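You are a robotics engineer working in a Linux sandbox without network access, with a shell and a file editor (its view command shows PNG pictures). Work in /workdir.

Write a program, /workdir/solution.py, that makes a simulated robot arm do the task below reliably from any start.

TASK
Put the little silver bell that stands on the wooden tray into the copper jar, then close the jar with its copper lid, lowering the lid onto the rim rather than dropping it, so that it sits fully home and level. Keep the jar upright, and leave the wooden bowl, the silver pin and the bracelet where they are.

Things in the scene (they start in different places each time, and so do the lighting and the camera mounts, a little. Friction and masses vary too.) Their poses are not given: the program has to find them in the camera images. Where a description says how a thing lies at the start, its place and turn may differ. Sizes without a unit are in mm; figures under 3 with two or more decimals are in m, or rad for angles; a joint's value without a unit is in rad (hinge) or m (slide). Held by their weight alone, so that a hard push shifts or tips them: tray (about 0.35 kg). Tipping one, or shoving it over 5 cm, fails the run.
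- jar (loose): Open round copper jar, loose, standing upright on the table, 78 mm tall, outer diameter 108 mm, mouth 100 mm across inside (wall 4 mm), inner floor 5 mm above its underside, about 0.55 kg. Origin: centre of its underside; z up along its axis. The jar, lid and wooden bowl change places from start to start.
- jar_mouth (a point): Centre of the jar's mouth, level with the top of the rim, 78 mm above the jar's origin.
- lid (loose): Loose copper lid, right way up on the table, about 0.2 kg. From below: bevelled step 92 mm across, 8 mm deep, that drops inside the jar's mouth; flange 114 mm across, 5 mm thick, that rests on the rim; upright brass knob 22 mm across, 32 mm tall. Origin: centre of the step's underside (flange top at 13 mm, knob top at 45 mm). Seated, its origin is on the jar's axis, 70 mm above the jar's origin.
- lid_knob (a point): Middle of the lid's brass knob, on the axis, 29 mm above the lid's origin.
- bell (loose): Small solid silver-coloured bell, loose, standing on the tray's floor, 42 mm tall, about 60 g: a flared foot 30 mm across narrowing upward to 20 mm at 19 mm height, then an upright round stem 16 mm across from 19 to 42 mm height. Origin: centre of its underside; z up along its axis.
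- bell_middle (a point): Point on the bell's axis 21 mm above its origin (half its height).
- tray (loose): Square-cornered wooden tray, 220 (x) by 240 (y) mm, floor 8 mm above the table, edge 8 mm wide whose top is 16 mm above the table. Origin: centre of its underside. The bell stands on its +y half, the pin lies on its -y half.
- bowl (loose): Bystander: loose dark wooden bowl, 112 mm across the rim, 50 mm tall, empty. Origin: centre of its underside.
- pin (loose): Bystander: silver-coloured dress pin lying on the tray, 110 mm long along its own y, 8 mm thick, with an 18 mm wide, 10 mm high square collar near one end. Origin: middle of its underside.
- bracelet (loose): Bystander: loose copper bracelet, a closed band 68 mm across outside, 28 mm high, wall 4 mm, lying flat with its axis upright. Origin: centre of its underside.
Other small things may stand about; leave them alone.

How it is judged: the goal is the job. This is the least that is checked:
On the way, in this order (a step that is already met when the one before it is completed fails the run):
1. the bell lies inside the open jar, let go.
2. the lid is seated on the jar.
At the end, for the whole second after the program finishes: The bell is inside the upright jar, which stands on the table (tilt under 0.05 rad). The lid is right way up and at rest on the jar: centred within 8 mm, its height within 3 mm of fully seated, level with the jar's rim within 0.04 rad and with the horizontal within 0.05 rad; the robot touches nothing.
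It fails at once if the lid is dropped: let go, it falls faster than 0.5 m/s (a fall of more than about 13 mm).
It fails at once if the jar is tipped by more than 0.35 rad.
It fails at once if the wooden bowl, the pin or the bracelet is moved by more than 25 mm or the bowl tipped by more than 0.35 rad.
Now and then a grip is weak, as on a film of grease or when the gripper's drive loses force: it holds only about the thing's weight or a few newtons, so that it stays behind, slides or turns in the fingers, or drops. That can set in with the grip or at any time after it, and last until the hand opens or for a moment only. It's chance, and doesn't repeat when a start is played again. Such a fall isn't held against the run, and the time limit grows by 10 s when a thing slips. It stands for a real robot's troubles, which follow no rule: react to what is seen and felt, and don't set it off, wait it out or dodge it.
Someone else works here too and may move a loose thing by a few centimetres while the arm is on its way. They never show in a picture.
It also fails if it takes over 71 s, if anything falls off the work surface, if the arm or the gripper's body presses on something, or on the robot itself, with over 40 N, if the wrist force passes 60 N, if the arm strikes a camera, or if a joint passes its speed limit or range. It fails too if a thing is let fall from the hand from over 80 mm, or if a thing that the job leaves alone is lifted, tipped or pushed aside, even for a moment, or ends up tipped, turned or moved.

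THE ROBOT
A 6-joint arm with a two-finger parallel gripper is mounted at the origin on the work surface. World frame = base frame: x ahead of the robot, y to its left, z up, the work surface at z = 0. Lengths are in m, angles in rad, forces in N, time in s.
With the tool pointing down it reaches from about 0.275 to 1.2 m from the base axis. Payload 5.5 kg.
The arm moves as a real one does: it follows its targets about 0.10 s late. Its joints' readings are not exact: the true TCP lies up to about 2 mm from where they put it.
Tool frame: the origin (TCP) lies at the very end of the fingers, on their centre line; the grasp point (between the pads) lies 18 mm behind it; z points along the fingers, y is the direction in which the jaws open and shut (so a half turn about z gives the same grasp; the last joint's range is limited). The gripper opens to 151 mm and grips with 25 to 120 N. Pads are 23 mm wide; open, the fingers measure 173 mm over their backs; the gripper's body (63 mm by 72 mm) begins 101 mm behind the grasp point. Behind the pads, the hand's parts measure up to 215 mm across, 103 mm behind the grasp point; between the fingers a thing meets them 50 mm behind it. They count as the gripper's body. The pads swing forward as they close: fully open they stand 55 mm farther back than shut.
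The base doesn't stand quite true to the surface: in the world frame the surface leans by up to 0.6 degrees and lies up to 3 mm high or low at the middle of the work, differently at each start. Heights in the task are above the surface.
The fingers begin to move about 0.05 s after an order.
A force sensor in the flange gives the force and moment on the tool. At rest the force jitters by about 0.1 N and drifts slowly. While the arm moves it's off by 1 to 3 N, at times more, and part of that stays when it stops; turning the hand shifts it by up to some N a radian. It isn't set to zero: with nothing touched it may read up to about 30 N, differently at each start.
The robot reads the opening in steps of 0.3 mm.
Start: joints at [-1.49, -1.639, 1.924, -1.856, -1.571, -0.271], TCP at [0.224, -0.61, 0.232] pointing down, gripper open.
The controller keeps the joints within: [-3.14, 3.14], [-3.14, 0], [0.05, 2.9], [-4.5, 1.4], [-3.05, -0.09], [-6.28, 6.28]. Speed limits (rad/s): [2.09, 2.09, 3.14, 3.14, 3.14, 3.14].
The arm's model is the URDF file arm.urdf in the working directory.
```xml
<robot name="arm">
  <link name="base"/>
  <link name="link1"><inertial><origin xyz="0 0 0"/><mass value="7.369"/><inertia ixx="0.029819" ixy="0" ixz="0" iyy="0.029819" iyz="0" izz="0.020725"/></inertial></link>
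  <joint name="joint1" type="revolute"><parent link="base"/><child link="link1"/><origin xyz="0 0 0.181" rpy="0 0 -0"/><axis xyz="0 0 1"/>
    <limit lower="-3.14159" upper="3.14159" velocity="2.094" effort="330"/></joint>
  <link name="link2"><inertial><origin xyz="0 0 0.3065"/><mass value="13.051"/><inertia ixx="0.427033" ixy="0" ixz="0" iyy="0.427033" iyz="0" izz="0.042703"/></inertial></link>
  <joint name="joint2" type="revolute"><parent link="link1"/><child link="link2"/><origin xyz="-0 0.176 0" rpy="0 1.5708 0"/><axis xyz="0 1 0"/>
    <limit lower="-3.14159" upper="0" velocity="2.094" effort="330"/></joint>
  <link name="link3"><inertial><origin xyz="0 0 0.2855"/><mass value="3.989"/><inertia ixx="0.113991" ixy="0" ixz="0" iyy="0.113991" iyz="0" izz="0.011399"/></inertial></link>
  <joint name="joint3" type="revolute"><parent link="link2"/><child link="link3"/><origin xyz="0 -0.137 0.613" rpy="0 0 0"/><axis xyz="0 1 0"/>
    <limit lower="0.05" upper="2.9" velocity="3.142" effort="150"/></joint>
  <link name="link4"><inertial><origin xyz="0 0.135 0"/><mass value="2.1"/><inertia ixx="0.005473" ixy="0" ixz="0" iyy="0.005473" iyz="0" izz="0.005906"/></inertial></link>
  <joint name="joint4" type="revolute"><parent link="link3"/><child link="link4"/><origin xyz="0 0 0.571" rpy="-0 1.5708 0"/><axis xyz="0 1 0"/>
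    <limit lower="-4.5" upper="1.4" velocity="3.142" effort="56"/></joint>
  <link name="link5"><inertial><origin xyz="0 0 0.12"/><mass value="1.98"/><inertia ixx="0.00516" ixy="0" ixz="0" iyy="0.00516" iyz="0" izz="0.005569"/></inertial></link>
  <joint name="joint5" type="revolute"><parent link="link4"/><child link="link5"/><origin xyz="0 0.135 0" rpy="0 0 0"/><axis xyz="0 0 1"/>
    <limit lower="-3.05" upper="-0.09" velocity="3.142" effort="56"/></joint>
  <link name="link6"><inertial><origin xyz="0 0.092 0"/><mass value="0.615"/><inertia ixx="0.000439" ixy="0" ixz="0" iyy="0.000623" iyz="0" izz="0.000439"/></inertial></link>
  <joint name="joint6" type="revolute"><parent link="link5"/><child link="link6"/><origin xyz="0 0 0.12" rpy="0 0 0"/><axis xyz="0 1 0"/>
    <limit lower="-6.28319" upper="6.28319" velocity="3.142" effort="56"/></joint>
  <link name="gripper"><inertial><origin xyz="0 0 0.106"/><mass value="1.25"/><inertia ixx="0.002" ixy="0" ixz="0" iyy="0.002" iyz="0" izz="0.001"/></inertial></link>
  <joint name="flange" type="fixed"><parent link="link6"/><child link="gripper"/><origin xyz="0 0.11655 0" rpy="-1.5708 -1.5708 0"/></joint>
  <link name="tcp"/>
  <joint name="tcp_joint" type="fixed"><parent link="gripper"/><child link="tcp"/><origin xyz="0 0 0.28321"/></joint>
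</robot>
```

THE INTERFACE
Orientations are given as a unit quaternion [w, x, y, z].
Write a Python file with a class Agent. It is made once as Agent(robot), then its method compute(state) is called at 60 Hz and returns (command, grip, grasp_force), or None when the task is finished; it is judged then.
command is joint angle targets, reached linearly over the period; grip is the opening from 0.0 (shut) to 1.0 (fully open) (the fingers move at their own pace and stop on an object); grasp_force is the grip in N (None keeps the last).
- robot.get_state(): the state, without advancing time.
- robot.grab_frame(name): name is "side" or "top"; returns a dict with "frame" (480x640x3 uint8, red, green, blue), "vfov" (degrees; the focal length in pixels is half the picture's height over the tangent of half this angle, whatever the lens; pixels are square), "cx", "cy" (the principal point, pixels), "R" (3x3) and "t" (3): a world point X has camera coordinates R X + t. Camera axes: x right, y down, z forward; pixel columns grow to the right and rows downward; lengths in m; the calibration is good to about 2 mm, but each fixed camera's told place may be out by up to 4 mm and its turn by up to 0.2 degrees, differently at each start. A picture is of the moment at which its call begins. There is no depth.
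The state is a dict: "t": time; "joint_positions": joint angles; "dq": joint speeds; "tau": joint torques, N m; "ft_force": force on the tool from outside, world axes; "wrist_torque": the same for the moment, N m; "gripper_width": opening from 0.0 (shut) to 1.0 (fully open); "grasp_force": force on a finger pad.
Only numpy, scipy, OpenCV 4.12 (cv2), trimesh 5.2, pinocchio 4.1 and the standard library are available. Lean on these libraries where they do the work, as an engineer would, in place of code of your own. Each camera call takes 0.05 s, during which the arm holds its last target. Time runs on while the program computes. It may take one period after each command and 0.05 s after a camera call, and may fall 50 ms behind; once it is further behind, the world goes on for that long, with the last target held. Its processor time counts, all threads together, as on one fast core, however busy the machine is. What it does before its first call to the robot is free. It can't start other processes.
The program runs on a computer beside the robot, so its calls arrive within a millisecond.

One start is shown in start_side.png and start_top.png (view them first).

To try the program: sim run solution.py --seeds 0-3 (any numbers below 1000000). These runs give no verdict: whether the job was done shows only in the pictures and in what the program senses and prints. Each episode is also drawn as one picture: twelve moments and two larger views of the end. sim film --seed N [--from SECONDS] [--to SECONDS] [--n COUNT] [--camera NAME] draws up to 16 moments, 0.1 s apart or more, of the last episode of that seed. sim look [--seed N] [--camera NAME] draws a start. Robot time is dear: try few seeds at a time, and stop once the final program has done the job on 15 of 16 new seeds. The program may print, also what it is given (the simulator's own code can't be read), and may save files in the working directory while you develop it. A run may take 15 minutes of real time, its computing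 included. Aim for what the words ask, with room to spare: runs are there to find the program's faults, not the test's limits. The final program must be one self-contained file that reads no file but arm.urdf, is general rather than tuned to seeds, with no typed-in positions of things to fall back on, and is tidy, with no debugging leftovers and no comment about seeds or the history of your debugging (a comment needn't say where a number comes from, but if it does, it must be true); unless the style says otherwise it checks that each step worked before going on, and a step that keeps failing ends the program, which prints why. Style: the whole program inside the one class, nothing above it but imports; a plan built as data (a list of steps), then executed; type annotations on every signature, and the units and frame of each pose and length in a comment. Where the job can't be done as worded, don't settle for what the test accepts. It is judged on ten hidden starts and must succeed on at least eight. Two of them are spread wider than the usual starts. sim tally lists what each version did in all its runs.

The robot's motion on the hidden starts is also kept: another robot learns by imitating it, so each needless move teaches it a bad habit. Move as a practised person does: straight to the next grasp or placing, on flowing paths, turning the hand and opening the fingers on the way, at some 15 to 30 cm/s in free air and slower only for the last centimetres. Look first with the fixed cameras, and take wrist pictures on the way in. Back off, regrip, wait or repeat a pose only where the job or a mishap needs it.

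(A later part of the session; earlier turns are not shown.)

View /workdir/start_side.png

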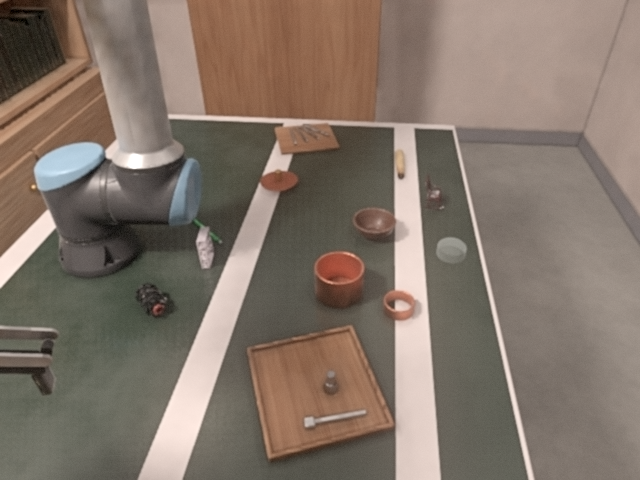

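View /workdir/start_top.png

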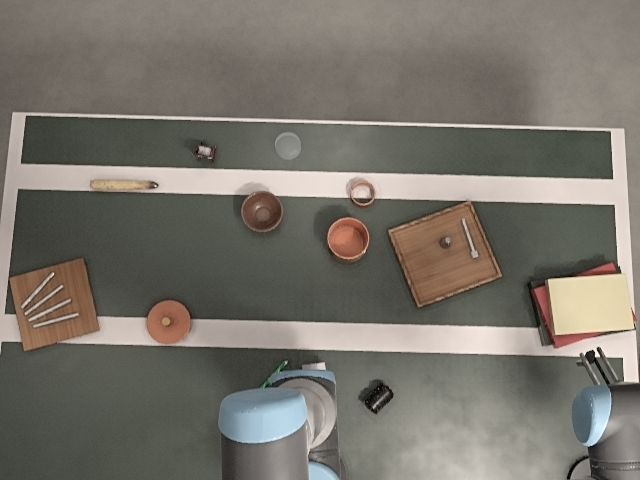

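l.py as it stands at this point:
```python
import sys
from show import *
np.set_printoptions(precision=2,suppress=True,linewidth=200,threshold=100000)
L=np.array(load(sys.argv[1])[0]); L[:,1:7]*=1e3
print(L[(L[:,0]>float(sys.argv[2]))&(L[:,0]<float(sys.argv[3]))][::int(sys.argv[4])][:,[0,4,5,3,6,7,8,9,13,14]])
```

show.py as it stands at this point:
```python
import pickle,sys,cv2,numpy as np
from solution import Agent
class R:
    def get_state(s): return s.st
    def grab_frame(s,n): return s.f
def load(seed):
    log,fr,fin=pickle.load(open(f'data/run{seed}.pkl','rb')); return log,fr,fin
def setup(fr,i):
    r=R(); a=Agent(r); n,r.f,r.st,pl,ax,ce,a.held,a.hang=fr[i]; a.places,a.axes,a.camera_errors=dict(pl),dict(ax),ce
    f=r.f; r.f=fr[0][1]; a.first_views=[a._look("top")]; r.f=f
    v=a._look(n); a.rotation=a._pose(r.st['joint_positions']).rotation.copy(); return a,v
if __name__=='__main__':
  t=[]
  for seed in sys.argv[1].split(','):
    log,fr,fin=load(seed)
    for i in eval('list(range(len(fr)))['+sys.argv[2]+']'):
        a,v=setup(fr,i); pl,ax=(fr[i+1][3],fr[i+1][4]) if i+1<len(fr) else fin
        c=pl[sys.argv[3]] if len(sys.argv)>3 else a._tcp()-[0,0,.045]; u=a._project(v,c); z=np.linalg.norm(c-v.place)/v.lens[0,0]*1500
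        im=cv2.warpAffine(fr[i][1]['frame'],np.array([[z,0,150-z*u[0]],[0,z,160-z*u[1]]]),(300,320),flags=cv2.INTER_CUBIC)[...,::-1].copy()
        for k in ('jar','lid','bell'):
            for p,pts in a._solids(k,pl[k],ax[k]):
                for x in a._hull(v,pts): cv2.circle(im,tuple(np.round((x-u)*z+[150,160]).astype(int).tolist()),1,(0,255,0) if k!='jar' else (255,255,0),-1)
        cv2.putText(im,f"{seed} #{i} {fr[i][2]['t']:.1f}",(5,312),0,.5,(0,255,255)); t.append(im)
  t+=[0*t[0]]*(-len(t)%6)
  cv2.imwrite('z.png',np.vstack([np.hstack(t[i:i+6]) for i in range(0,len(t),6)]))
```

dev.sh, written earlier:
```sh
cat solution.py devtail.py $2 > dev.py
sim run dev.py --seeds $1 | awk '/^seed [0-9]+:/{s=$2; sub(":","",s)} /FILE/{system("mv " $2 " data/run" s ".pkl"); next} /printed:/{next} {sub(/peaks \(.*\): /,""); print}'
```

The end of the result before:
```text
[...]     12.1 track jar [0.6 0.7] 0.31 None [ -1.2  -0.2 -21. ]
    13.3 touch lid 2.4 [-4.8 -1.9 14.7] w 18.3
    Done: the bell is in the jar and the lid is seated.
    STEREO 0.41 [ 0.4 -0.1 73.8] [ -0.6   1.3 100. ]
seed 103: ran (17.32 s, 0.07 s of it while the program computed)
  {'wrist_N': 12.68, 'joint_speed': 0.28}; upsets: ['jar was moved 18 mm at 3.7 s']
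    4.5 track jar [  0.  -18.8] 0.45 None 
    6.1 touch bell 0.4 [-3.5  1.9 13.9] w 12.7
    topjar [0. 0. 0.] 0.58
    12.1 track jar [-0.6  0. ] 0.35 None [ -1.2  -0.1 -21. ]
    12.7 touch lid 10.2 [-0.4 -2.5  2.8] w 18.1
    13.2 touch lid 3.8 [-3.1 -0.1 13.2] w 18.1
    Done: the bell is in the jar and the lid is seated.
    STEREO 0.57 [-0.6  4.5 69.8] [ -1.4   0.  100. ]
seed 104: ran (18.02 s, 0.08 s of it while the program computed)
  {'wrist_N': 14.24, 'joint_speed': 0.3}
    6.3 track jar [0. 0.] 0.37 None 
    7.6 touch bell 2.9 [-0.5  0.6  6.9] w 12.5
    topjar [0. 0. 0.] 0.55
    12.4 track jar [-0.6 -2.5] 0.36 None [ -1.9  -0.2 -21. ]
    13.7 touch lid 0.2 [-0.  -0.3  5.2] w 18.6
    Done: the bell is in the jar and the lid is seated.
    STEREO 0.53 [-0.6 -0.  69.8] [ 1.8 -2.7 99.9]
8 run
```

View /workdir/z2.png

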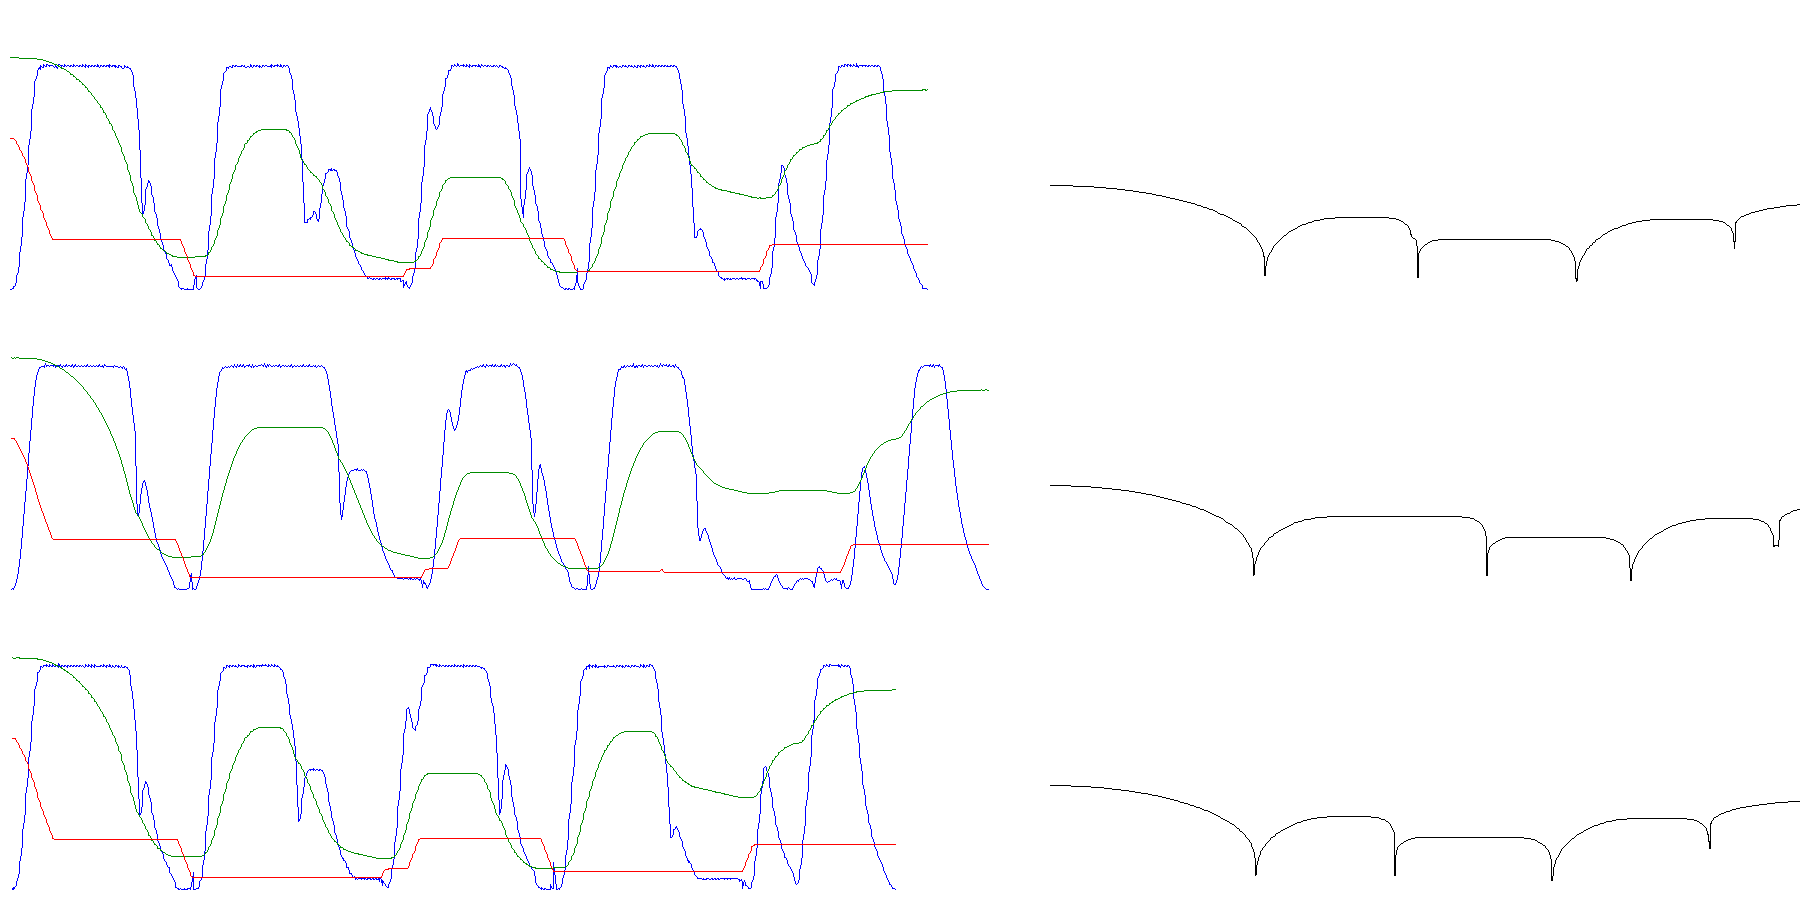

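```bash
cd /workdir; python3 l.py 103 9.0 13.5 8; python3 show.py 52,103,102 5:11; python3 - <<'E'
from show import *
for s in (103,):
    log,fr,fin=load(s)
    for f in fr[2:]: print(f[0],round(f[2]['t'],1),(f[3]['lid']*1e3).round(1),(f[3]['jar']*1e3).round(1))
E
```

View /workdir/z.png

```text
[[  9.01 438.01 401.49  29.29  36.87   3.76  -1.01  20.04  51.88   0.  ]
 [  9.14 438.05 401.42  24.22  28.32   3.26  -0.17  18.77  51.88   0.  ]
 [  9.32 438.08 401.42  22.5   22.83   3.48  -0.8   19.2   51.88   0.  ]
 [  9.46 438.17 401.48  22.5   22.46   3.5   -0.6   19.53  48.32   0.  ]
 [  9.59 438.21 401.5   22.5   22.49   3.47  -0.63  19.45  26.96   0.  ]
 [  9.72 438.85 401.8   23.49  23.09   3.32  -0.75  27.27  18.06  51.16]
 [  9.86 437.94 401.35  35.02  24.69   3.3   -0.27  16.39  18.06  50.39]
 [  9.99 437.79 400.59  62.45  38.97   4.31   0.02  16.47  18.06  50.4 ]
 [ 10.12 440.11 393.37  94.73  67.94   4.1    1.33  17.76  18.06  50.41]
 [ 10.26 445.91 374.55 120.09  99.05   3.63  -0.63  20.31  18.06  50.43]
 [ 10.39 453.52 347.46 138.38 123.31   3.91  -0.31  16.97  18.06  50.43]
 [ 10.53 462.33 315.68 150.15 140.51   3.71   0.07  18.08  18.06  50.42]
 [ 10.66 471.86 281.35 155.89 151.26   2.51  -0.66  19.36  18.06  50.42]
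 [ 10.79 481.74 245.75 156.63 156.02   2.02  -0.39  18.3   18.06  50.42]
 [ 10.93 491.57 209.8  156.63 156.54   2.83  -1.25  17.32  18.06  50.42]
 [ 11.06 501.55 173.85 156.63 156.53   3.86  -1.32  18.11  18.06  50.42]
 [ 11.19 511.52 137.89 156.63 156.51   3.66   0.01  17.67  18.06  50.42]
 [ 11.32 521.51 101.95 156.63 156.51   3.73   0.23  18.04  18.06  50.42]
 [ 11.46 531.5   65.99 156.63 156.43   3.38  -1.06  17.68  18.06  50.42]
 [ 11.59 541.51  30.03 156.63 156.52   2.54   0.56  16.95  18.06  50.42]
 [ 11.72 551.49  -5.92 156.61 156.5    2.79  -0.33  16.72  18.06  50.42]
 [ 11.86 561.64 -41.87 147.19 155.68   3.72  -1.49  17.94  18.06  50.43]
 [ 11.99 570.33 -72.35 127.3  143.73   4.05  -2.63  19.27  18.06  50.44]
 [ 12.18 572.73 -84.23 113.3  121.38   3.08  -0.79  17.96  18.06  50.41]
 [ 12.31 573.49 -84.7  105.58 111.7    3.03  -0.49  17.24  18.06  50.42]
 [ 12.44 573.8  -84.53 101.34 104.62   4.5   -0.32  18.16  18.06  50.42]
 [ 12.57 573.95 -84.47  99.46 100.86   3.68  -0.88  18.11  18.06  50.44]
 [ 12.71 574.27 -84.77  98.87  99.31   3.8   -2.23  19.26  18.06  50.69]
 [ 12.84 574.31 -84.9   97.    98.64   3.7   -2.46  20.64  18.06  50.75]
 [ 12.97 574.13 -84.78  95.14  96.68   3.44  -1.97  17.97  18.06  50.45]
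 [ 13.11 574.1  -84.77  93.27  94.77   3.85  -2.02  18.57  18.06  50.45]
 [ 13.24 574.55 -84.94  93.46  93.43   1.08   0.4   35.    18.06  52.6 ]
 [ 13.38 574.2  -84.81  94.59  93.43   3.74  -0.45  19.77  34.84   0.  ]]
side 1.9 [435.6 404.7   1.9] [ 5.706e+02 -6.590e+01 -3.000e-01]
side 2.5 [435.6 404.7   1.9] [ 5.706e+02 -6.590e+01 -3.000e-01]
side 4.5 [438.2 402.1   1.5] [573.3 -66.5  -1.4]
side 8.6 [438.2 402.1   1.5] [573.3 -85.3  -1.4]
top 9.3 [438.2 401.5   1.5] [573.3 -85.3  -1.4]
side 12.1 [438.2 401.5   1.5] [573.3 -84.7  -1.4]
side 14.1 [573.  -84.9  72.5] [573.  -84.7  -1.4]
top 15.9 [573.  -84.9  72.5] [573.  -84.7  -1.4]
side 16.0 [573.  -84.9  72.5] [573.  -84.7  -1.4]
```

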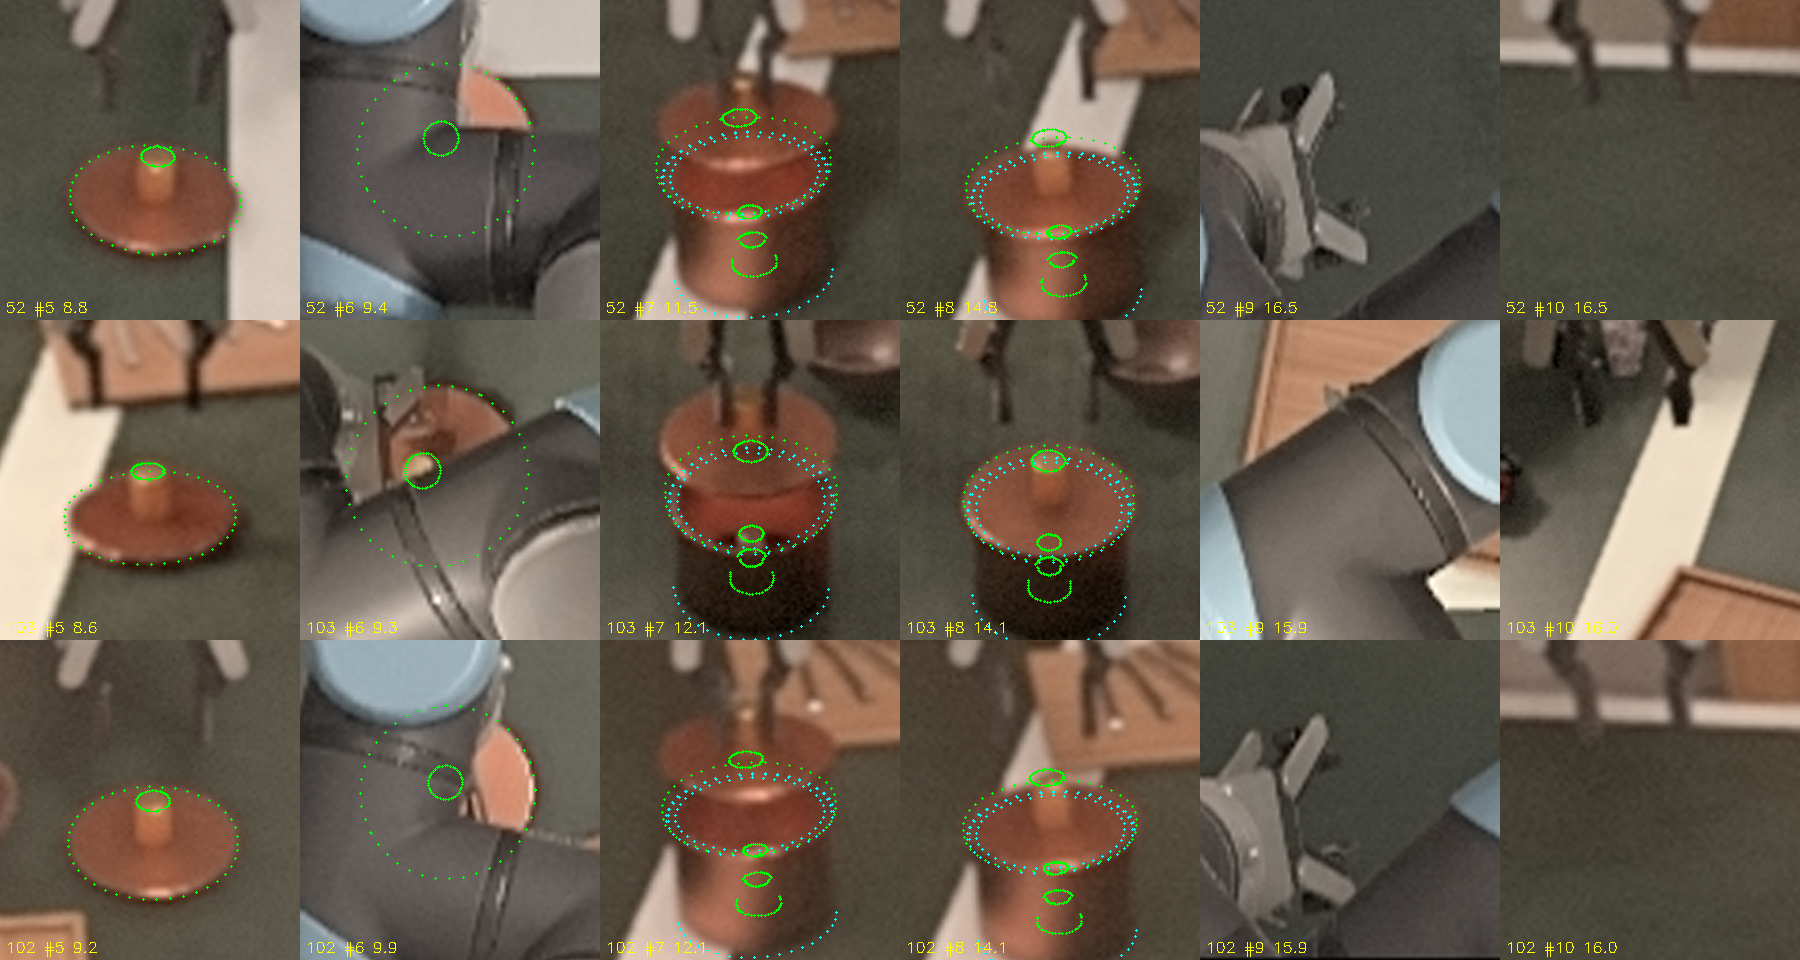

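```bash
cd /workdir; cat > i.py <<'E'
    def jog(s,k):
        a=s.rng.uniform(0,6.28); d=.033*np.array([np.cos(a),np.sin(a),0]); s.places[k]=s.places[k]+d; print('INJECT',k,d*1e3)
    def _reach(s,k):
        s.jog(k); yield from super()._reach(k)
    def _carry(s,k):
        if k=='lid' and not s.inj: s.inj=1; s.jog('jar')
        yield from super()._carry(k)
E
cat inj_truth.py >> i.py; bash dev.sh 105-108 i.py | grep -Ev 'drawn|hand \[|topjar'; sed -n '/def _arch/,$p' solution.py; awk 'length>100{print FILENAME":"NR": "$0}' solution.py
```

```text
seed 105: ran (16.31 s, 0.09 s of it while the program computed)
  {'wrist_N': 12.44, 'joint_speed': 0.34}; upsets: ['jar was moved 29 mm at 4.7 s']
    INJECT bell [  2.1 -32.9   0. ]
    2.1 track bell [-1.9 32.5] 0.45 None 
    5.2 track jar [22.5 19.4] 0.45 None 
    7.0 touch bell -1.3 [-0.2  0.5  2.9] w 13.2
    INJECT lid [-16.6 -28.5   0. ]
    8.1 track lid [16.9 25.7] 0.57 None 
    INJECT jar [33.  -1.4  0. ]
    10.5 track jar [-34.4   1.9] 0.36 None [  2.5   0.3 -21. ]
    11.6 touch lid 6.8 [ 0.2 -1.3  2.7] w 18.6
    12.1 touch lid 1.6 [-2.4  0.  13.9] w 18.6
    Done: the bell is in the jar and the lid is seated.
    STEREO 0.61 [-1.   2.6 70.7] [  0.4   0.7 100. ]
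seed 106: stopped at 3.67 s: the program stopped with an error, or used up its computing time (3.67 s, 0.08 s of it while the program computed)
  {'wrist_N': 8.37, 'joint_speed': 0.21}
    Traceback (most recent call last):
      File "/workdir/dev.py", line 1096, in compute
        o=super().compute(st)
      File "/workdir/dev.py", line 165, in compute
        next(self.program)
        ~~~~^^^^^^^^^^^^^^
      File "/workdir/dev.py", line 1132, in _execute
        j=s.places['jar']; yield from s._glide(s._way_aside(j)); yield from s._pause(.2)
                           ^^^^^^^^^^^^^^^^^^^^^^^^^^^^^^^^^^^^
      File "/workdir/dev.py", line 604, in _glide
        self._check_grip()
        ~~~~~~~~~~~~~~~~^^
      File "/workdir/dev.py", line 655, in _check_grip
        raise self.Fault(f"the {self.held} slipped out of the fingers")
    program.Agent.Fault: the bell slipped out of the fingers
    INJECT bell [-32.9   2.1   0. ]
    2.0 track bell [34.4 -1.9] 0.47 None 
    3.6 s, carry bell: the bell slipped out of the fingers
    3.6 s, recover bell: the bell slipped out of the fingers
    3.6 s, recover bell: the bell slipped out of the fingers
    3.6 s, recover bell: the bell slipped out of the fingers
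    3.6 s, recover bell: the bell slipped out of the fingers
    Giving up: 'recover bell' failed 4 times.
seed 107: ran (16.69 s, 0.09 s of it while the program computed)
  {'wrist_N': 12.93, 'joint_speed': 0.26}
    INJECT bell [-19.9  26.3   0. ]
    2.6 track bell [ 20.6 -28.1] 0.39 None 
    5.1 track jar [-1.3  0. ] 0.41 None 
    6.7 touch bell -0.6 [-1.5  1.4 11.1] w 12.7
    INJECT lid [-28.6 -16.5   0. ]
    8.3 track lid [28.1 16.2] 0.48 None 
    INJECT jar [18.  27.7  0. ]
    11.1 track jar [-20.  -28.1] 0.35 None [ -1.9  -0.2 -21. ]
    12.5 touch lid 1.2 [-3.8  0.2 14. ] w 18.3
    Done: the bell is in the jar and the lid is seated.
    STEREO 0.54 [ 0.6  2.  70.2] [ -0.6   0.8 100. ]
seed 108: ran (17.45 s, 0.1 s of it while the program computed)
  {'wrist_N': 11.84, 'joint_speed': 0.3}; upsets: ['jar was moved 27 mm at 2.5 s']
    INJECT bell [30.3 13.   0. ]
    2.9 track bell [-30.6 -18.1] 0.32 None 
    5.3 track jar [-16.2 -23.1] 0.41 None 
    6.9 touch bell 1.3 [-0.7  0.1  3.9] w 12.7
    INJECT lid [-31.   11.2   0. ]
    8.9 track lid [ 32.5 -11.2] 0.44 None 
    INJECT jar [-29.8 -14.2   0. ]
    11.9 track jar [30.  13.8] 0.31 None [  0.6   0.1 -21. ]
    13.4 touch lid 1.0 [-2.2  0.   9.6] w 18.6
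    Done: the bell is in the jar and the lid is seated.
    STEREO 0.56 [-0.   1.1 70.5] [ -0.1  -1.4 100. ]
4 run
    def _arch(self, goal: np.ndarray, gate: float, axis: np.ndarray) -> list[np.ndarray]:
        """Control points (m, world) of the lowest arch to `goal` that clears the other things.

        Its last `gate` metres come down along `axis`.
        """
        start, entry = self.position, goal + gate * axis
        radius = max(self.LOADS[self.held].radius if self.held else 0.0, 0.035)  # m
        below = -self.hang[2] if self.held else 0.0  # m under the TCP
        obstacles = [(self.places["jar"], self.JAR_RADIUS, self.JAR_HEIGHT),
                     (self.places["bowl"], self.BOWL_RADIUS, self.BOWL_HEIGHT)]
        if self.held == "bell":
            obstacles.append((self.places["lid"], 0.011, self.LOADS["lid"].height))
        across = (entry - start) * (1, 1, 0)
        span = np.linalg.norm(across)
        bend = min(self.BEND, span / 2)
        from_above = not self.held and start[2] > max(entry[2] + 0.06, self.JAR_HEIGHT + 0.05)
        angles = np.linspace(0, np.pi / 2, 60)[:, None]
        for lift in np.arange(min(0.01, span), 0.13, 0.005):  # m straight up at first
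            foot = start if from_above else start + lift * self.UP
            top = start[2] if from_above else max(entry[2], foot[2]) + bend
            rise, fall = top - foot[2], top - entry[2]
            stretch = min(1 / (rise + fall + 1e-9), np.inf if from_above else 1.4 / (span + 1e-9))
            up, down = (height * (np.sin(angles) * self.UP + (1 - np.cos(angles)) * stretch * way)
                        for height, way in ((rise, across), (fall, -across)))
            route = self._spread(np.vstack([start, foot + up, (entry + down)[::-1], goal]))
            underside = self._curve(route) - below * self.UP
            if all(self._clears(underside, radius, *obstacle) for obstacle in obstacles):
                break
        return route

    @staticmethod
    def _spread(line: np.ndarray) -> list[np.ndarray]:
        """Evenly spaced points (m, world) along a polyline (m, world)."""
        way = np.r_[0, np.cumsum(np.linalg.norm(np.diff(line, axis=0), axis=1))]
        at = np.linspace(0, way[-1], 2 + round(way[-1] / 0.008))
        return list(np.column_stack([np.interp(at, way, column) for column in line.T]))

    @staticmethod
    def _clears(path: np.ndarray, radius: float, place: np.ndarray, size: float,
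                height: float) -> bool:
        """Whether a disc of `radius` on a path passes a cylinder of radius `size` (all m, world).

        The path may always come as near as its own ends do.
        """
        gaps = np.linalg.norm((path - place)[:, :2], axis=1)
        berth = min([size + radius + 0.015, *(gap - 0.003 for gap in gaps[[0, -1]] if gap > size)])
        underway = np.linalg.norm((path[:, None] - path[[0, -1]])[..., :2], axis=2).min(axis=1) > 0.003
        return not np.any(underway & (gaps < berth) & (path[:, 2] < place[2] + height + 0.012))

    def _swerve(self, goal: np.ndarray, gate: float, axis: np.ndarray) -> list[np.ndarray]:
        """Control points (m, world) that bend the approach under way onto a corrected goal."""
        bend = self.position + self._braking()
        abreast = goal + ((bend - goal) @ axis - 0.002) * axis
        sidestep = [abreast] if np.linalg.norm(abreast - bend) > 0.8 * self.MOVED else []
        return [bend, *sidestep, goal + max(gate - self.LOOK_GAP, 0.002) * axis, goal]

    def _braking(self) -> np.ndarray:
        """The way (m, world) that a quick stop takes."""
        return self.velocity * np.linalg.norm(self.velocity) / (3 * self.ACCELERATION)

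    def _way_aside(self, spot: np.ndarray) -> list[np.ndarray]:
        """Control points (m, world) to nearby, where the arm hides `spot` from neither camera."""
        around = np.r_[spot[:2], 0.04] + self._grid(0.12, 0.03, np.eye(3)[:2])  # m, world

        def cost(position: np.ndarray) -> float:
            joints = self._solve(position, 6)
            hidden = [cv2.remap(self._arm_mask(view, joints),
                                self._project(view, around).astype(np.float32)[None], None,
                                cv2.INTER_NEAREST).mean() for view in self.first_views]
            return np.linalg.norm(position - self.position) + sum(hidden)

        bearings = np.arctan2(spot[1], spot[0]) + np.array([-0.9, -0.7, -0.5, 0.5, 0.7])  # rad
        aside = min((np.array([radius * np.cos(bearing), radius * np.sin(bearing), height])
                     for bearing in bearings for radius in (0.38, 0.5) for height in (0.2, 0.3)),
                    key=cost)
        return [np.r_[self.position[:2], max(0.19, self.position[2])], aside]

    # ---- Moving and feeling ----

    def _pose(self, joints: np.ndarray) -> pin.SE3:
        """The tool's pose (m, tool to world) at the joint angles (rad)."""
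        pin.framesForwardKinematics(self.model, self.data, joints)
        return self.data.oMf[self.tcp_frame].copy()

    def _solve(self, position: np.ndarray, rounds: int) -> np.ndarray:
        """Joint angles (rad) for a TCP position (m, world) in the commanded rotation."""
        target, joints = pin.SE3(self.rotation, position), self.joints
        for _ in range(rounds):
            error = pin.log(self._pose(joints).actInv(target)).vector
            jacobian = pin.computeFrameJacobian(self.model, self.data, joints, self.tcp_frame)
            joints = joints + np.clip(np.linalg.solve(jacobian, error), -0.4, 0.4)
        return joints

    def _tcp(self) -> np.ndarray:
        """The measured TCP position, m, world."""
        return self._pose(np.asarray(self.state["joint_positions"])).translation.copy()

    def _width(self) -> float:
        """The measured opening, m."""
        return self.state["gripper_width"] * self.FULL_OPENING

    def _wrench(self) -> np.ndarray:
        """The smoothed force and moment at the flange, N and N m, world."""
        return np.mean(self.wrenches, axis=0)

    def _swing(self, opening: float) -> float:
        """How far (m) the fingertips stand behind the TCP at an opening (m)."""
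        return self.FINGER_LINK - np.sqrt(self.FINGER_LINK ** 2 - (opening / 2) ** 2)

    def _curve(self, route: Sequence[np.ndarray]) -> np.ndarray:
        """Points (m, world) on the spline from the commanded position by the control points."""
        points = np.array([self.position, *route])
        points = points[np.r_[True, np.linalg.norm(np.diff(points, axis=0), axis=1) > 1e-5]]
        degree = min(2, len(points) - 1)
        knots = np.r_[[0] * degree, np.linspace(0, 1, len(points) - degree + 1), [1] * degree]
        path = BSpline(knots, points, degree)(np.linspace(0, 1, 600))
        return path[np.r_[True, np.linalg.norm(np.diff(path, axis=0), axis=1) > 1e-7]]

    def _timing(self, path: np.ndarray, top_speed: float, end_speed: float,
                leave: float) -> tuple[np.ndarray, np.ndarray]:
        """For each point of a path, the time (s) at which it is passed and the way (m) left."""
        steps = np.diff(path, axis=0)
        lengths = np.linalg.norm(steps, axis=1)
        left = np.r_[np.cumsum(lengths[::-1])[::-1], 0.0]
        bend = np.linalg.norm(np.diff(steps / lengths[:, None], axis=0), axis=1) / lengths[1:]
        limit = np.r_[np.linalg.norm(self.velocity),
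                      np.sqrt(1.5 * self.ACCELERATION / (bend + 1e-6)), end_speed]
        limit = np.minimum(limit, np.minimum(top_speed, 0.02 + 4.5 * left))
        limit[left < leave] = np.minimum(limit[left < leave], self.NEAR_SPEED)
        ramp = 2 * self.ACCELERATION * left
        speeding_up = np.minimum.accumulate(limit ** 2 + ramp) - ramp
        slowing_down = np.minimum.accumulate((limit ** 2 - ramp)[::-1])[::-1] + ramp
        speed = np.sqrt(np.maximum(np.minimum(speeding_up, slowing_down), 1e-8))
        return np.r_[0.0, np.cumsum(2 * lengths / (speed[1:] + speed[:-1]))], left

    def _glide(self, route: Sequence[np.ndarray], turn: np.ndarray | None = None,
               opening: float | None = None, end_speed: float = 0.0, leave: float = 0.0,
               speed: float = SPEED, guarded: bool = True) -> Iterator[None]:
        """Follows control points (m, world), taking on a turn and an opening (m) on the way.

        Hands over, still moving, when `leave` metres are left.
        """
        path = self._curve(route)
        if len(path) < 3:
            return
        first = self.rotation
        twist = np.zeros(3) if turn is None else pin.log3(first.T @ turn)  # rad, tool frame
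        times, left = self._timing(path, speed, end_speed, leave)
        duration = max(np.interp(-leave, -left, times), self.PERIOD)
        tick = self.PERIOD / max(1.0, np.linalg.norm(twist) / 1.1 / duration)
        for now in np.arange(1, np.ceil(duration / tick) + 1) * tick:
            position = np.array([np.interp(now, times, column) for column in path.T])
            self.position, self.velocity = position, (position - self.position) / self.PERIOD
            share = min(now / duration, 1.0)
            self.rotation = first @ pin.exp3(twist * share ** 2 * (3 - 2 * share))
            if opening is not None and not self._hand_in_jar():
                self.opening = opening
            yield
            self._check_grip()
            if guarded and np.linalg.norm((self.wrenches[-1] - self.tare)[:3]) > self.BUMP_FORCE \
                    and (self.wrenches[-1] - self.tare)[:3] @ self.velocity < 0:
                self._halt()
                raise self.Bump("the hand met something")
        if not leave and not end_speed:
            self.velocity = np.zeros(3)

    def _rise_to(self, height: float) -> Iterator[None]:
        """Goes straight up to a height (m, world), unless the TCP is above it already."""
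        yield from self._glide([np.r_[self.position[:2], max(height, self.position[2])]])

    def _probe(self, direction: np.ndarray, distance: float,
               force: float) -> Generator[None, None, bool]:
        """Creeps up to `distance` (m) along a direction (world); tells if `force` (N) stopped it."""
        ticks = round(distance / self.CREEP_SPEED / self.PERIOD)
        for tick in range(ticks + round(2 * self.LAG / self.PERIOD)):
            if (self.tare - self.wrenches[-1])[:3] @ direction > force:
                self._halt()
                return True
            self.velocity = self.CREEP_SPEED * direction * (tick < ticks)
            self.position = self.position + self.velocity * self.PERIOD
            yield
            self._check_grip()
        return False

    def _land(self, force: float, zero: bool = True) -> Iterator[None]:
        """Creeps down until `force` (N) pushes back; `zero` if nothing is touched as yet."""
        if zero:
            self.tare = self._wrench()
        if not (yield from self._probe(-self.UP, 0.025, force)):
            raise self.Fault("nothing is felt underneath")

    def _feel_away(self) -> Generator[None, None, np.ndarray]:
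        """Presses lightly; returns the level direction (world) from the contact to the lid's axis."""
        self.position = self.position - 0.0003 * self.UP
        yield from self._pause(0.3)
        force, moment = np.split(self._wrench() - self.tare, 2)
        moment = moment + np.cross(self.TOOL_LENGTH * self.UP - self.hang, force)
        away = np.cross(moment, self.UP)
        return away / np.linalg.norm(away)

    def _halt(self) -> None:
        self.position, self.velocity = self._tcp(), np.zeros(3)

    def _pause(self, seconds: float) -> Iterator[None]:
        for _ in range(round(seconds / self.PERIOD)):
            yield

    def _check_grip(self) -> None:
        if self.held and self._width() < self.EMPTY:
            raise self.Fault(f"the {self.held} slipped out of the fingers")
< truncated lines 277-469 >
...g, row, column in zip(rims, table, choice):
            score, found[thing] = row[column]
            if score < self.SEEN and thing != "bowl":
                raise self.Fault(f"the {thing} is not in sight")
        return found

    def _find_bell(self, top: Agent.View, side: Agent.View,
                   others: Sequence[np.ndarray]) -> list[np.ndarray]:
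        """Picks the bell among the grey spots ringed by wood, clear of `others` (m, world)."""
        hue = cv2.GaussianBlur(top.image[..., 0] / (top.image[..., 1] + 20), (0, 0), 0.7)
        ring = cv2.circle(np.zeros((19, 19), np.uint8), (9, 9), 8, 1, 2)
        on_wood = cv2.blur((hue > 0.06).astype(np.float32), (45, 45)) > 0.4
        greyness = (cv2.erode(hue, ring) - np.maximum(hue, 0)) * on_wood
        sights, scores = [], []
        for pixel in self._peaks(greyness, 11, 6):
            spot = self._unproject(top, pixel, self.TRAY_FLOOR + self.BELL_STEM) - self.BELL_STEM * self.UP
            if np.linalg.norm(spot - others, axis=1).min() > 0.07:
                sights.append(self._sight(top, side, "bell", spot))
                scores.append(sights[-1][0] + greyness[pixel[1], pixel[0]])
        if max(scores, default=0.0) < self.SEEN:
            raise self.Fault("the bell is not in sight")
        return sights[np.argmax(scores)][1]

    def _calibrate(self, hand: tuple[Agent.View, np.ndarray, np.ndarray] | None = None) -> None:
        """Finds the likeliest camera errors, surface and places, given the first sightings.

        `hand` adds a view, the TCP position (m, world) and the pixel at which that was seen.
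        """
        things = list(self.places)
        guess = np.array([self.places[thing][:2] for thing in things])  # m, world
        middle = guess.mean(axis=0)
        camera_spread = np.repeat([0.002, 0.0018], 3)     # m, rad
        surface_spread = np.array([0.005, 0.005, 0.002])  # rad, rad, m

        def misfit(unknowns: np.ndarray) -> np.ndarray:
            top, side, surface, shifts = np.split(unknowns, [6, 12, 15])
            self.camera_errors = {"top": top * camera_spread, "side": side * camera_spread}
            self.surface = surface * surface_spread
            self.surface[2] -= self.surface[:2] @ middle
            for thing, (x, y) in zip(things, guess + 0.005 * shifts.reshape(-1, 2)):
                height = self.surface @ (x, y, 1) + (self.TRAY_FLOOR if thing == "bell" else 0.0)
                self.places[thing] = np.array([x, y, height])
            errors = [(self._project(view, self.places[thing]) - pixel)
                      / (0.3 if thing in ("jar", "lid") else 0.6)
                      for view, thing, pixel in self.sightings]
            if hand:
                errors.append((self._project(hand[0], hand[1]) - hand[2]) / (0.4, 1.0))
            return np.concatenate([unknowns[:15], *errors])

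        misfit(least_squares(misfit, np.zeros(15 + guess.size), loss="soft_l1", f_scale=2.0,
                             x_scale=10.0, max_nfev=5).x)

    def _sight_hand(self) -> None:
        """Ties the cameras to the arm by finding the dark fingertips in front of the tray."""
        self.hand_sighted = True
        view = self._look("side")
        tips = [(self.FINGERTIP, box) for box in self._finger_boxes(0.0115, 0.0, 0.010, 0.0, 0.030)]
        shift, score = self._align(view, tips, 0.0125, view.turn[:2])
        if score > self.SEEN:
            bell = self.places["bell"]
            self._calibrate((view, self._tcp(), self._project(view, self._tcp() + shift)))
            self.places["bell"] = bell

    def _track(self, view: Agent.View, thing: str) -> None:
        """Looks for a thing around its known place, in case someone has moved it."""
        place, score = self._fit(view, thing, self.places[thing], 0.07, self._cover(view, thing))
        if score < self.SEEN:
            return
        shift, jaws = place - self.places[thing], self.upright[:, 1]
        moved = np.linalg.norm(shift) > self.MOVED
        if self.held == "lid":
            shift = (shift @ jaws) * jaws  # the depth of a half hidden rim is not to be trusted
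        self.places[thing] = place if moved else self.places[thing] + shift / 2

    def _check_aim(self) -> None:
        """Sees where the jar stands now and, if the lid is held, how that hangs."""
        view = self._look("side")
        place = self._tcp() + self.hang
        if self.held == "lid":
            shift, score = self._align(view, self._solids("lid", place, self.UP), 0.025,
                                       np.array([self.rotation[:, 1], self.UP]))
            if shift[2] > -self.SEAT_GAP:
                shift[2] = 0.0
            if score > self.SEEN:
                self.hang, place = self.hang + shift, place + shift
        self.places[self.held], self.axes[self.held] = place, self.UP
        self._track(view, "jar")

    def _stayed_behind(self, thing: str, spot: np.ndarray) -> bool:
        """Whether a thing lost at `spot` (m, world) still stands where it was to be picked up."""
        known = self.places[thing]
        if (np.linalg.norm(spot - known) > 0.09 or self.axes[thing][2] < 0.99
                or known[2] > self.surface @ (*known[:2], 1) + 0.015):
            return False
        view = self._look("side")
        place, score = self._fit(view, thing, known, 0.0125, self._cover(view, thing))
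        if score < 1.2 * self.SEEN or np.linalg.norm(place - known) > 0.01:
            return False
        self.places[thing] = place
        return True

    def _shows_bell_in_jar(self, top: Agent.View) -> bool:
        """Whether the jar is in plain sight from above, with something grey inside."""
        if self._fit(top, "jar", self.places["jar"], 0.005)[1] < self.IN_PLAIN_SIGHT:
            return False
        mouth = self._mask(top, [self._solids("jar", self.places["jar"], self.UP)[-1][1]], 0)
        red, bright = top.image[cv2.erode(mouth, None, iterations=2) > 0].T
        hue = red / (bright + 20)
        return bool(np.sum(hue < 0.6 * np.median(hue)) > 8)

    def _search_views(self, thing: str) -> list[Agent.View]:
        """New top and side views in which to seek a lost thing, with the arm left out."""
        views = []
        for first in self.first_views:
            view = self._look(first.camera)
            edges = self._slopes(self._changes(first, view)) if thing == "bell" else view.edges
            arm = self._arm_mask(view, np.asarray(self.state["joint_positions"]))
            views.append(view._replace(edges=edges * (1 - arm[..., None])))
        return views

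    def _changes(self, first: Agent.View, view: Agent.View) -> np.ndarray:
        """For each pixel: how surely it shows something new, shadows apart; its gain in brightness."""
        red, bright = cv2.split(view.image)
        gap = self._mask(first, [points for _, points in self._solids("bell", self.bell_start, self.UP)], 4)
        old_red, old_bright = (cv2.inpaint(channel, gap, 3, cv2.INPAINT_NS)
                               for channel in cv2.split(first.image))
        hue, old_hue = red / (bright + 10), old_red / (old_bright + 10)
        gain = np.log((bright + 10) / (old_bright + 10))
        new = (abs(hue - old_hue) / (0.08 + 0.5 * abs(old_hue))
               + np.maximum(gain - 0.05, 0) / 0.4 + np.maximum(-gain - 0.5, 0) / 0.4)
        return cv2.merge([40 * np.clip(new - 0.2, 0, 0.8), bright - old_bright])

    def _arm_mask(self, view: Agent.View, joints: np.ndarray) -> np.ndarray:
        """A mask of the pixels that the arm may fill at the joint angles (rad)."""
        tool = self._pose(joints)
        chain = [joint.translation for joint in self.data.oMi][2:]
        chain += [tool.act(-back * self.UP) for back in (self.TOOL_LENGTH, 0.03)]
        mask = np.zeros(view.image.shape[:2], np.uint8)
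        for start, end, radius in zip(chain, chain[1:], (0.16, 0.1, 0.09, 0.09, 0.08, 0.075)):
            for point in np.linspace(start, end, 12):
                depth = max((point - view.place) @ view.turn[2], 0.2)  # m
                cv2.circle(mask, self._project(view, point).astype(int).tolist(),
                           round(radius * view.lens[0, 0] / depth), 1, -1)
        return mask

    def _match(self, views: Sequence[Agent.View], thing: str, place: np.ndarray, axis: np.ndarray,
               shifts: np.ndarray) -> np.ndarray:
        """The score in the search views of a thing in a pose, for each shift (all m, world)."""
        solids = self._solids(thing, place, axis)
        if thing == "bell":
            solids = [(self.NEWCOMER, np.vstack([points for _, points in solids]))]
            if np.linalg.norm((place - self.places["bowl"])[:2]) < 0.8 * self.BOWL_RADIUS:
                views = views[:1]
        else:
            solids += solids[-1:]  # the knob's top counts double: it tells most about the tilt
        return np.mean([self._score(view, solids, shifts) for view in views], axis=0)

    def _search(self, thing: str, spot: np.ndarray) -> None:
        """Finds a thing that was lost at `spot` (m, world), in whatever pose it has landed."""
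        views = top, _ = self._search_views(thing)
        tilts, heights = {"bell": ((1.74,), np.arange(-0.003, 0.025, 0.004)),
                          "lid": ((0.2, 0.45), np.arange(0.0, 0.085, 0.004))}[thing]  # rad, m
        axes = [self.UP] + [Rotation.from_euler("yz", (tilt, heading)).apply(self.UP) for tilt in tilts
                            for heading in np.arange(0, 2 * np.pi, 0.3 / np.sqrt(np.sin(tilt)))]
        scores, poses = [], []
        for centre in self._new_spots(top, thing, spot):
            pixel = self._project(top, centre)
            shifts = np.vstack([self._unproject(top, pixel, centre[2] + height) - centre
                                + self._grid(0.009, 0.003, np.eye(3)[:2]) for height in heights])
            for axis in axes:
                origin = centre - 0.013 * axis
                body = self._solids(thing, origin, axis)[0][1][::4]
                match = (self._match(views, thing, origin, axis, shifts)
                         * self._is_possible(thing, body + shifts[:, None]))
                scores.append(match.max())
                poses.append((origin + shifts[match.argmax()], axis))
        if max(scores, default=0.0) < self.SEEN:
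            raise self.Fault(f"the {thing} is not in sight")
        _, self.places[thing], self.axes[thing] = self._refine_pose(
            views, thing, *poses[np.argmax(scores)])

    def _lean_lid(self) -> None:
        """Corrects the tilt of a lid that lies off centre on the jar, whose rim blurs its outline.

        With its step on the rim at one side only, such a lid leans towards the jar's axis.
        """
        load = self.LOADS["lid"]
        offset = self.places["lid"] - self.places["jar"] - load.rest * self.UP
        distance = np.linalg.norm(offset[:2])
        if 0.005 < distance < 0.035 and offset[2] > 0.002 and self.axes["lid"][2] > 0.97:
            knob = self.places["lid"] + load.height * self.axes["lid"]
            tilt = min(16.0 * distance, 0.22)  # rad
            self.axes["lid"] = np.r_[-np.sin(tilt) * offset[:2] / distance, np.cos(tilt)]
            self.places["lid"] = knob - load.height * self.axes["lid"]

    def _is_possible(self, thing: str, bodies: np.ndarray) -> np.ndarray:
        """For sets of a thing's points (m, world): whether each stays out of the table and jar."""
        floor = bodies[..., :2] @ self.surface[:2] + self.surface[2]  # m, world
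        if thing == "bell" and self._is_reddish(bodies.mean(axis=(0, 1))):
            floor += self.TRAY_FLOOR
        sunk = bodies[..., 2] < floor - 0.008
        if thing == "lid":
            offset = bodies - self.places["jar"]
            sunk |= ((np.linalg.norm(offset[..., :2], axis=-1) < self.JAR_RADIUS - 0.004)
                     & (offset[..., 2] < self.JAR_HEIGHT / 2))
            middle = offset.mean(axis=1, keepdims=True)
            sunk |= ((np.linalg.norm(middle[..., :2], axis=-1) < self.JAR_RADIUS)
                     & (middle[..., 2] < self.JAR_HEIGHT - 0.01))
        return ~sunk.any(axis=1)

    def _new_spots(self, top: Agent.View, thing: str, spot: np.ndarray) -> list[np.ndarray]:
        """Points (m, world) around `spot`, just above the surface, where the thing may be."""
        ground = np.r_[spot[:2], self.surface @ (*spot[:2], 1)]
        shifts = self._grid(0.28, 0.004, np.eye(3)[:2])
        size = round(np.sqrt(len(shifts)))
        scores = self._match([top], thing, ground, self.UP, shifts)
        peaks = self._peaks(cv2.GaussianBlur(scores.reshape(size, size), (0, 0), 1.0), 9,
                            4 if thing == "bell" else 3)
        return [ground + shifts[row * size + column] + 0.013 * self.UP for column, row in peaks]

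    def _refine_pose(self, views: Sequence[Agent.View], thing: str, place: np.ndarray,
                     axis: np.ndarray) -> tuple[float, np.ndarray, np.ndarray]:
        """The score, place (m, world) and axis (world) of the best pose near a given one."""

        def pose(change: np.ndarray) -> tuple[np.ndarray, np.ndarray]:
            return place + 0.003 * change[:3], pin.exp3(0.12 * change[3:]) @ axis

        def misfit(change: np.ndarray) -> float:
            return 0.001 * change @ change - self._match(views, thing, *pose(change), np.zeros((1, 3)))[0]

        simplex = np.vstack([np.zeros(6), np.eye(6)])
        best = minimize(misfit, simplex[0], method="Nelder-Mead",
                        options={"initial_simplex": simplex, "maxfev": 100})
        return -best.fun, *pose(best.x)
solution.py:242:         """Measures the jar from above and sees that the bell is in it, unless the arm is in the way."""
solution.py:492:         underway = np.linalg.norm((path[:, None] - path[[0, -1]])[..., :2], axis=2).min(axis=1) > 0.003
solution.py:618:         """Creeps up to `distance` (m) along a direction (world); tells if `force` (N) stopped it."""
solution.py:638:         """Presses lightly; returns the level direction (world) from the contact to the lid's axis."""
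solution.py:681:         """The corrected camera: the matrix from world directions to px, and its place (m, world)."""
solution.py:774:         moves = (self._project(view, middle + shifts) - self._project(view, middle)).astype(np.float32)
solution.py:863:             spot = self._unproject(top, pixel, self.TRAY_FLOOR + self.BELL_STEM) - self.BELL_STEM * self.UP
solution.py:969:         """For each pixel: how surely it shows something new, shadows apart; its gain in brightness."""
solution.py:971:         gap = self._mask(first, [points for _, points in self._solids("bell", self.bell_start, self.UP)], 4)
solution.py:1010:         axes = [self.UP] + [Rotation.from_euler("yz", (tilt, heading)).apply(self.UP) for tilt in tilts
solution.py:1076:             return 0.001 * change @ change - self._match(views, thing, *pose(change), np.zeros((1, 3)))[0]
```

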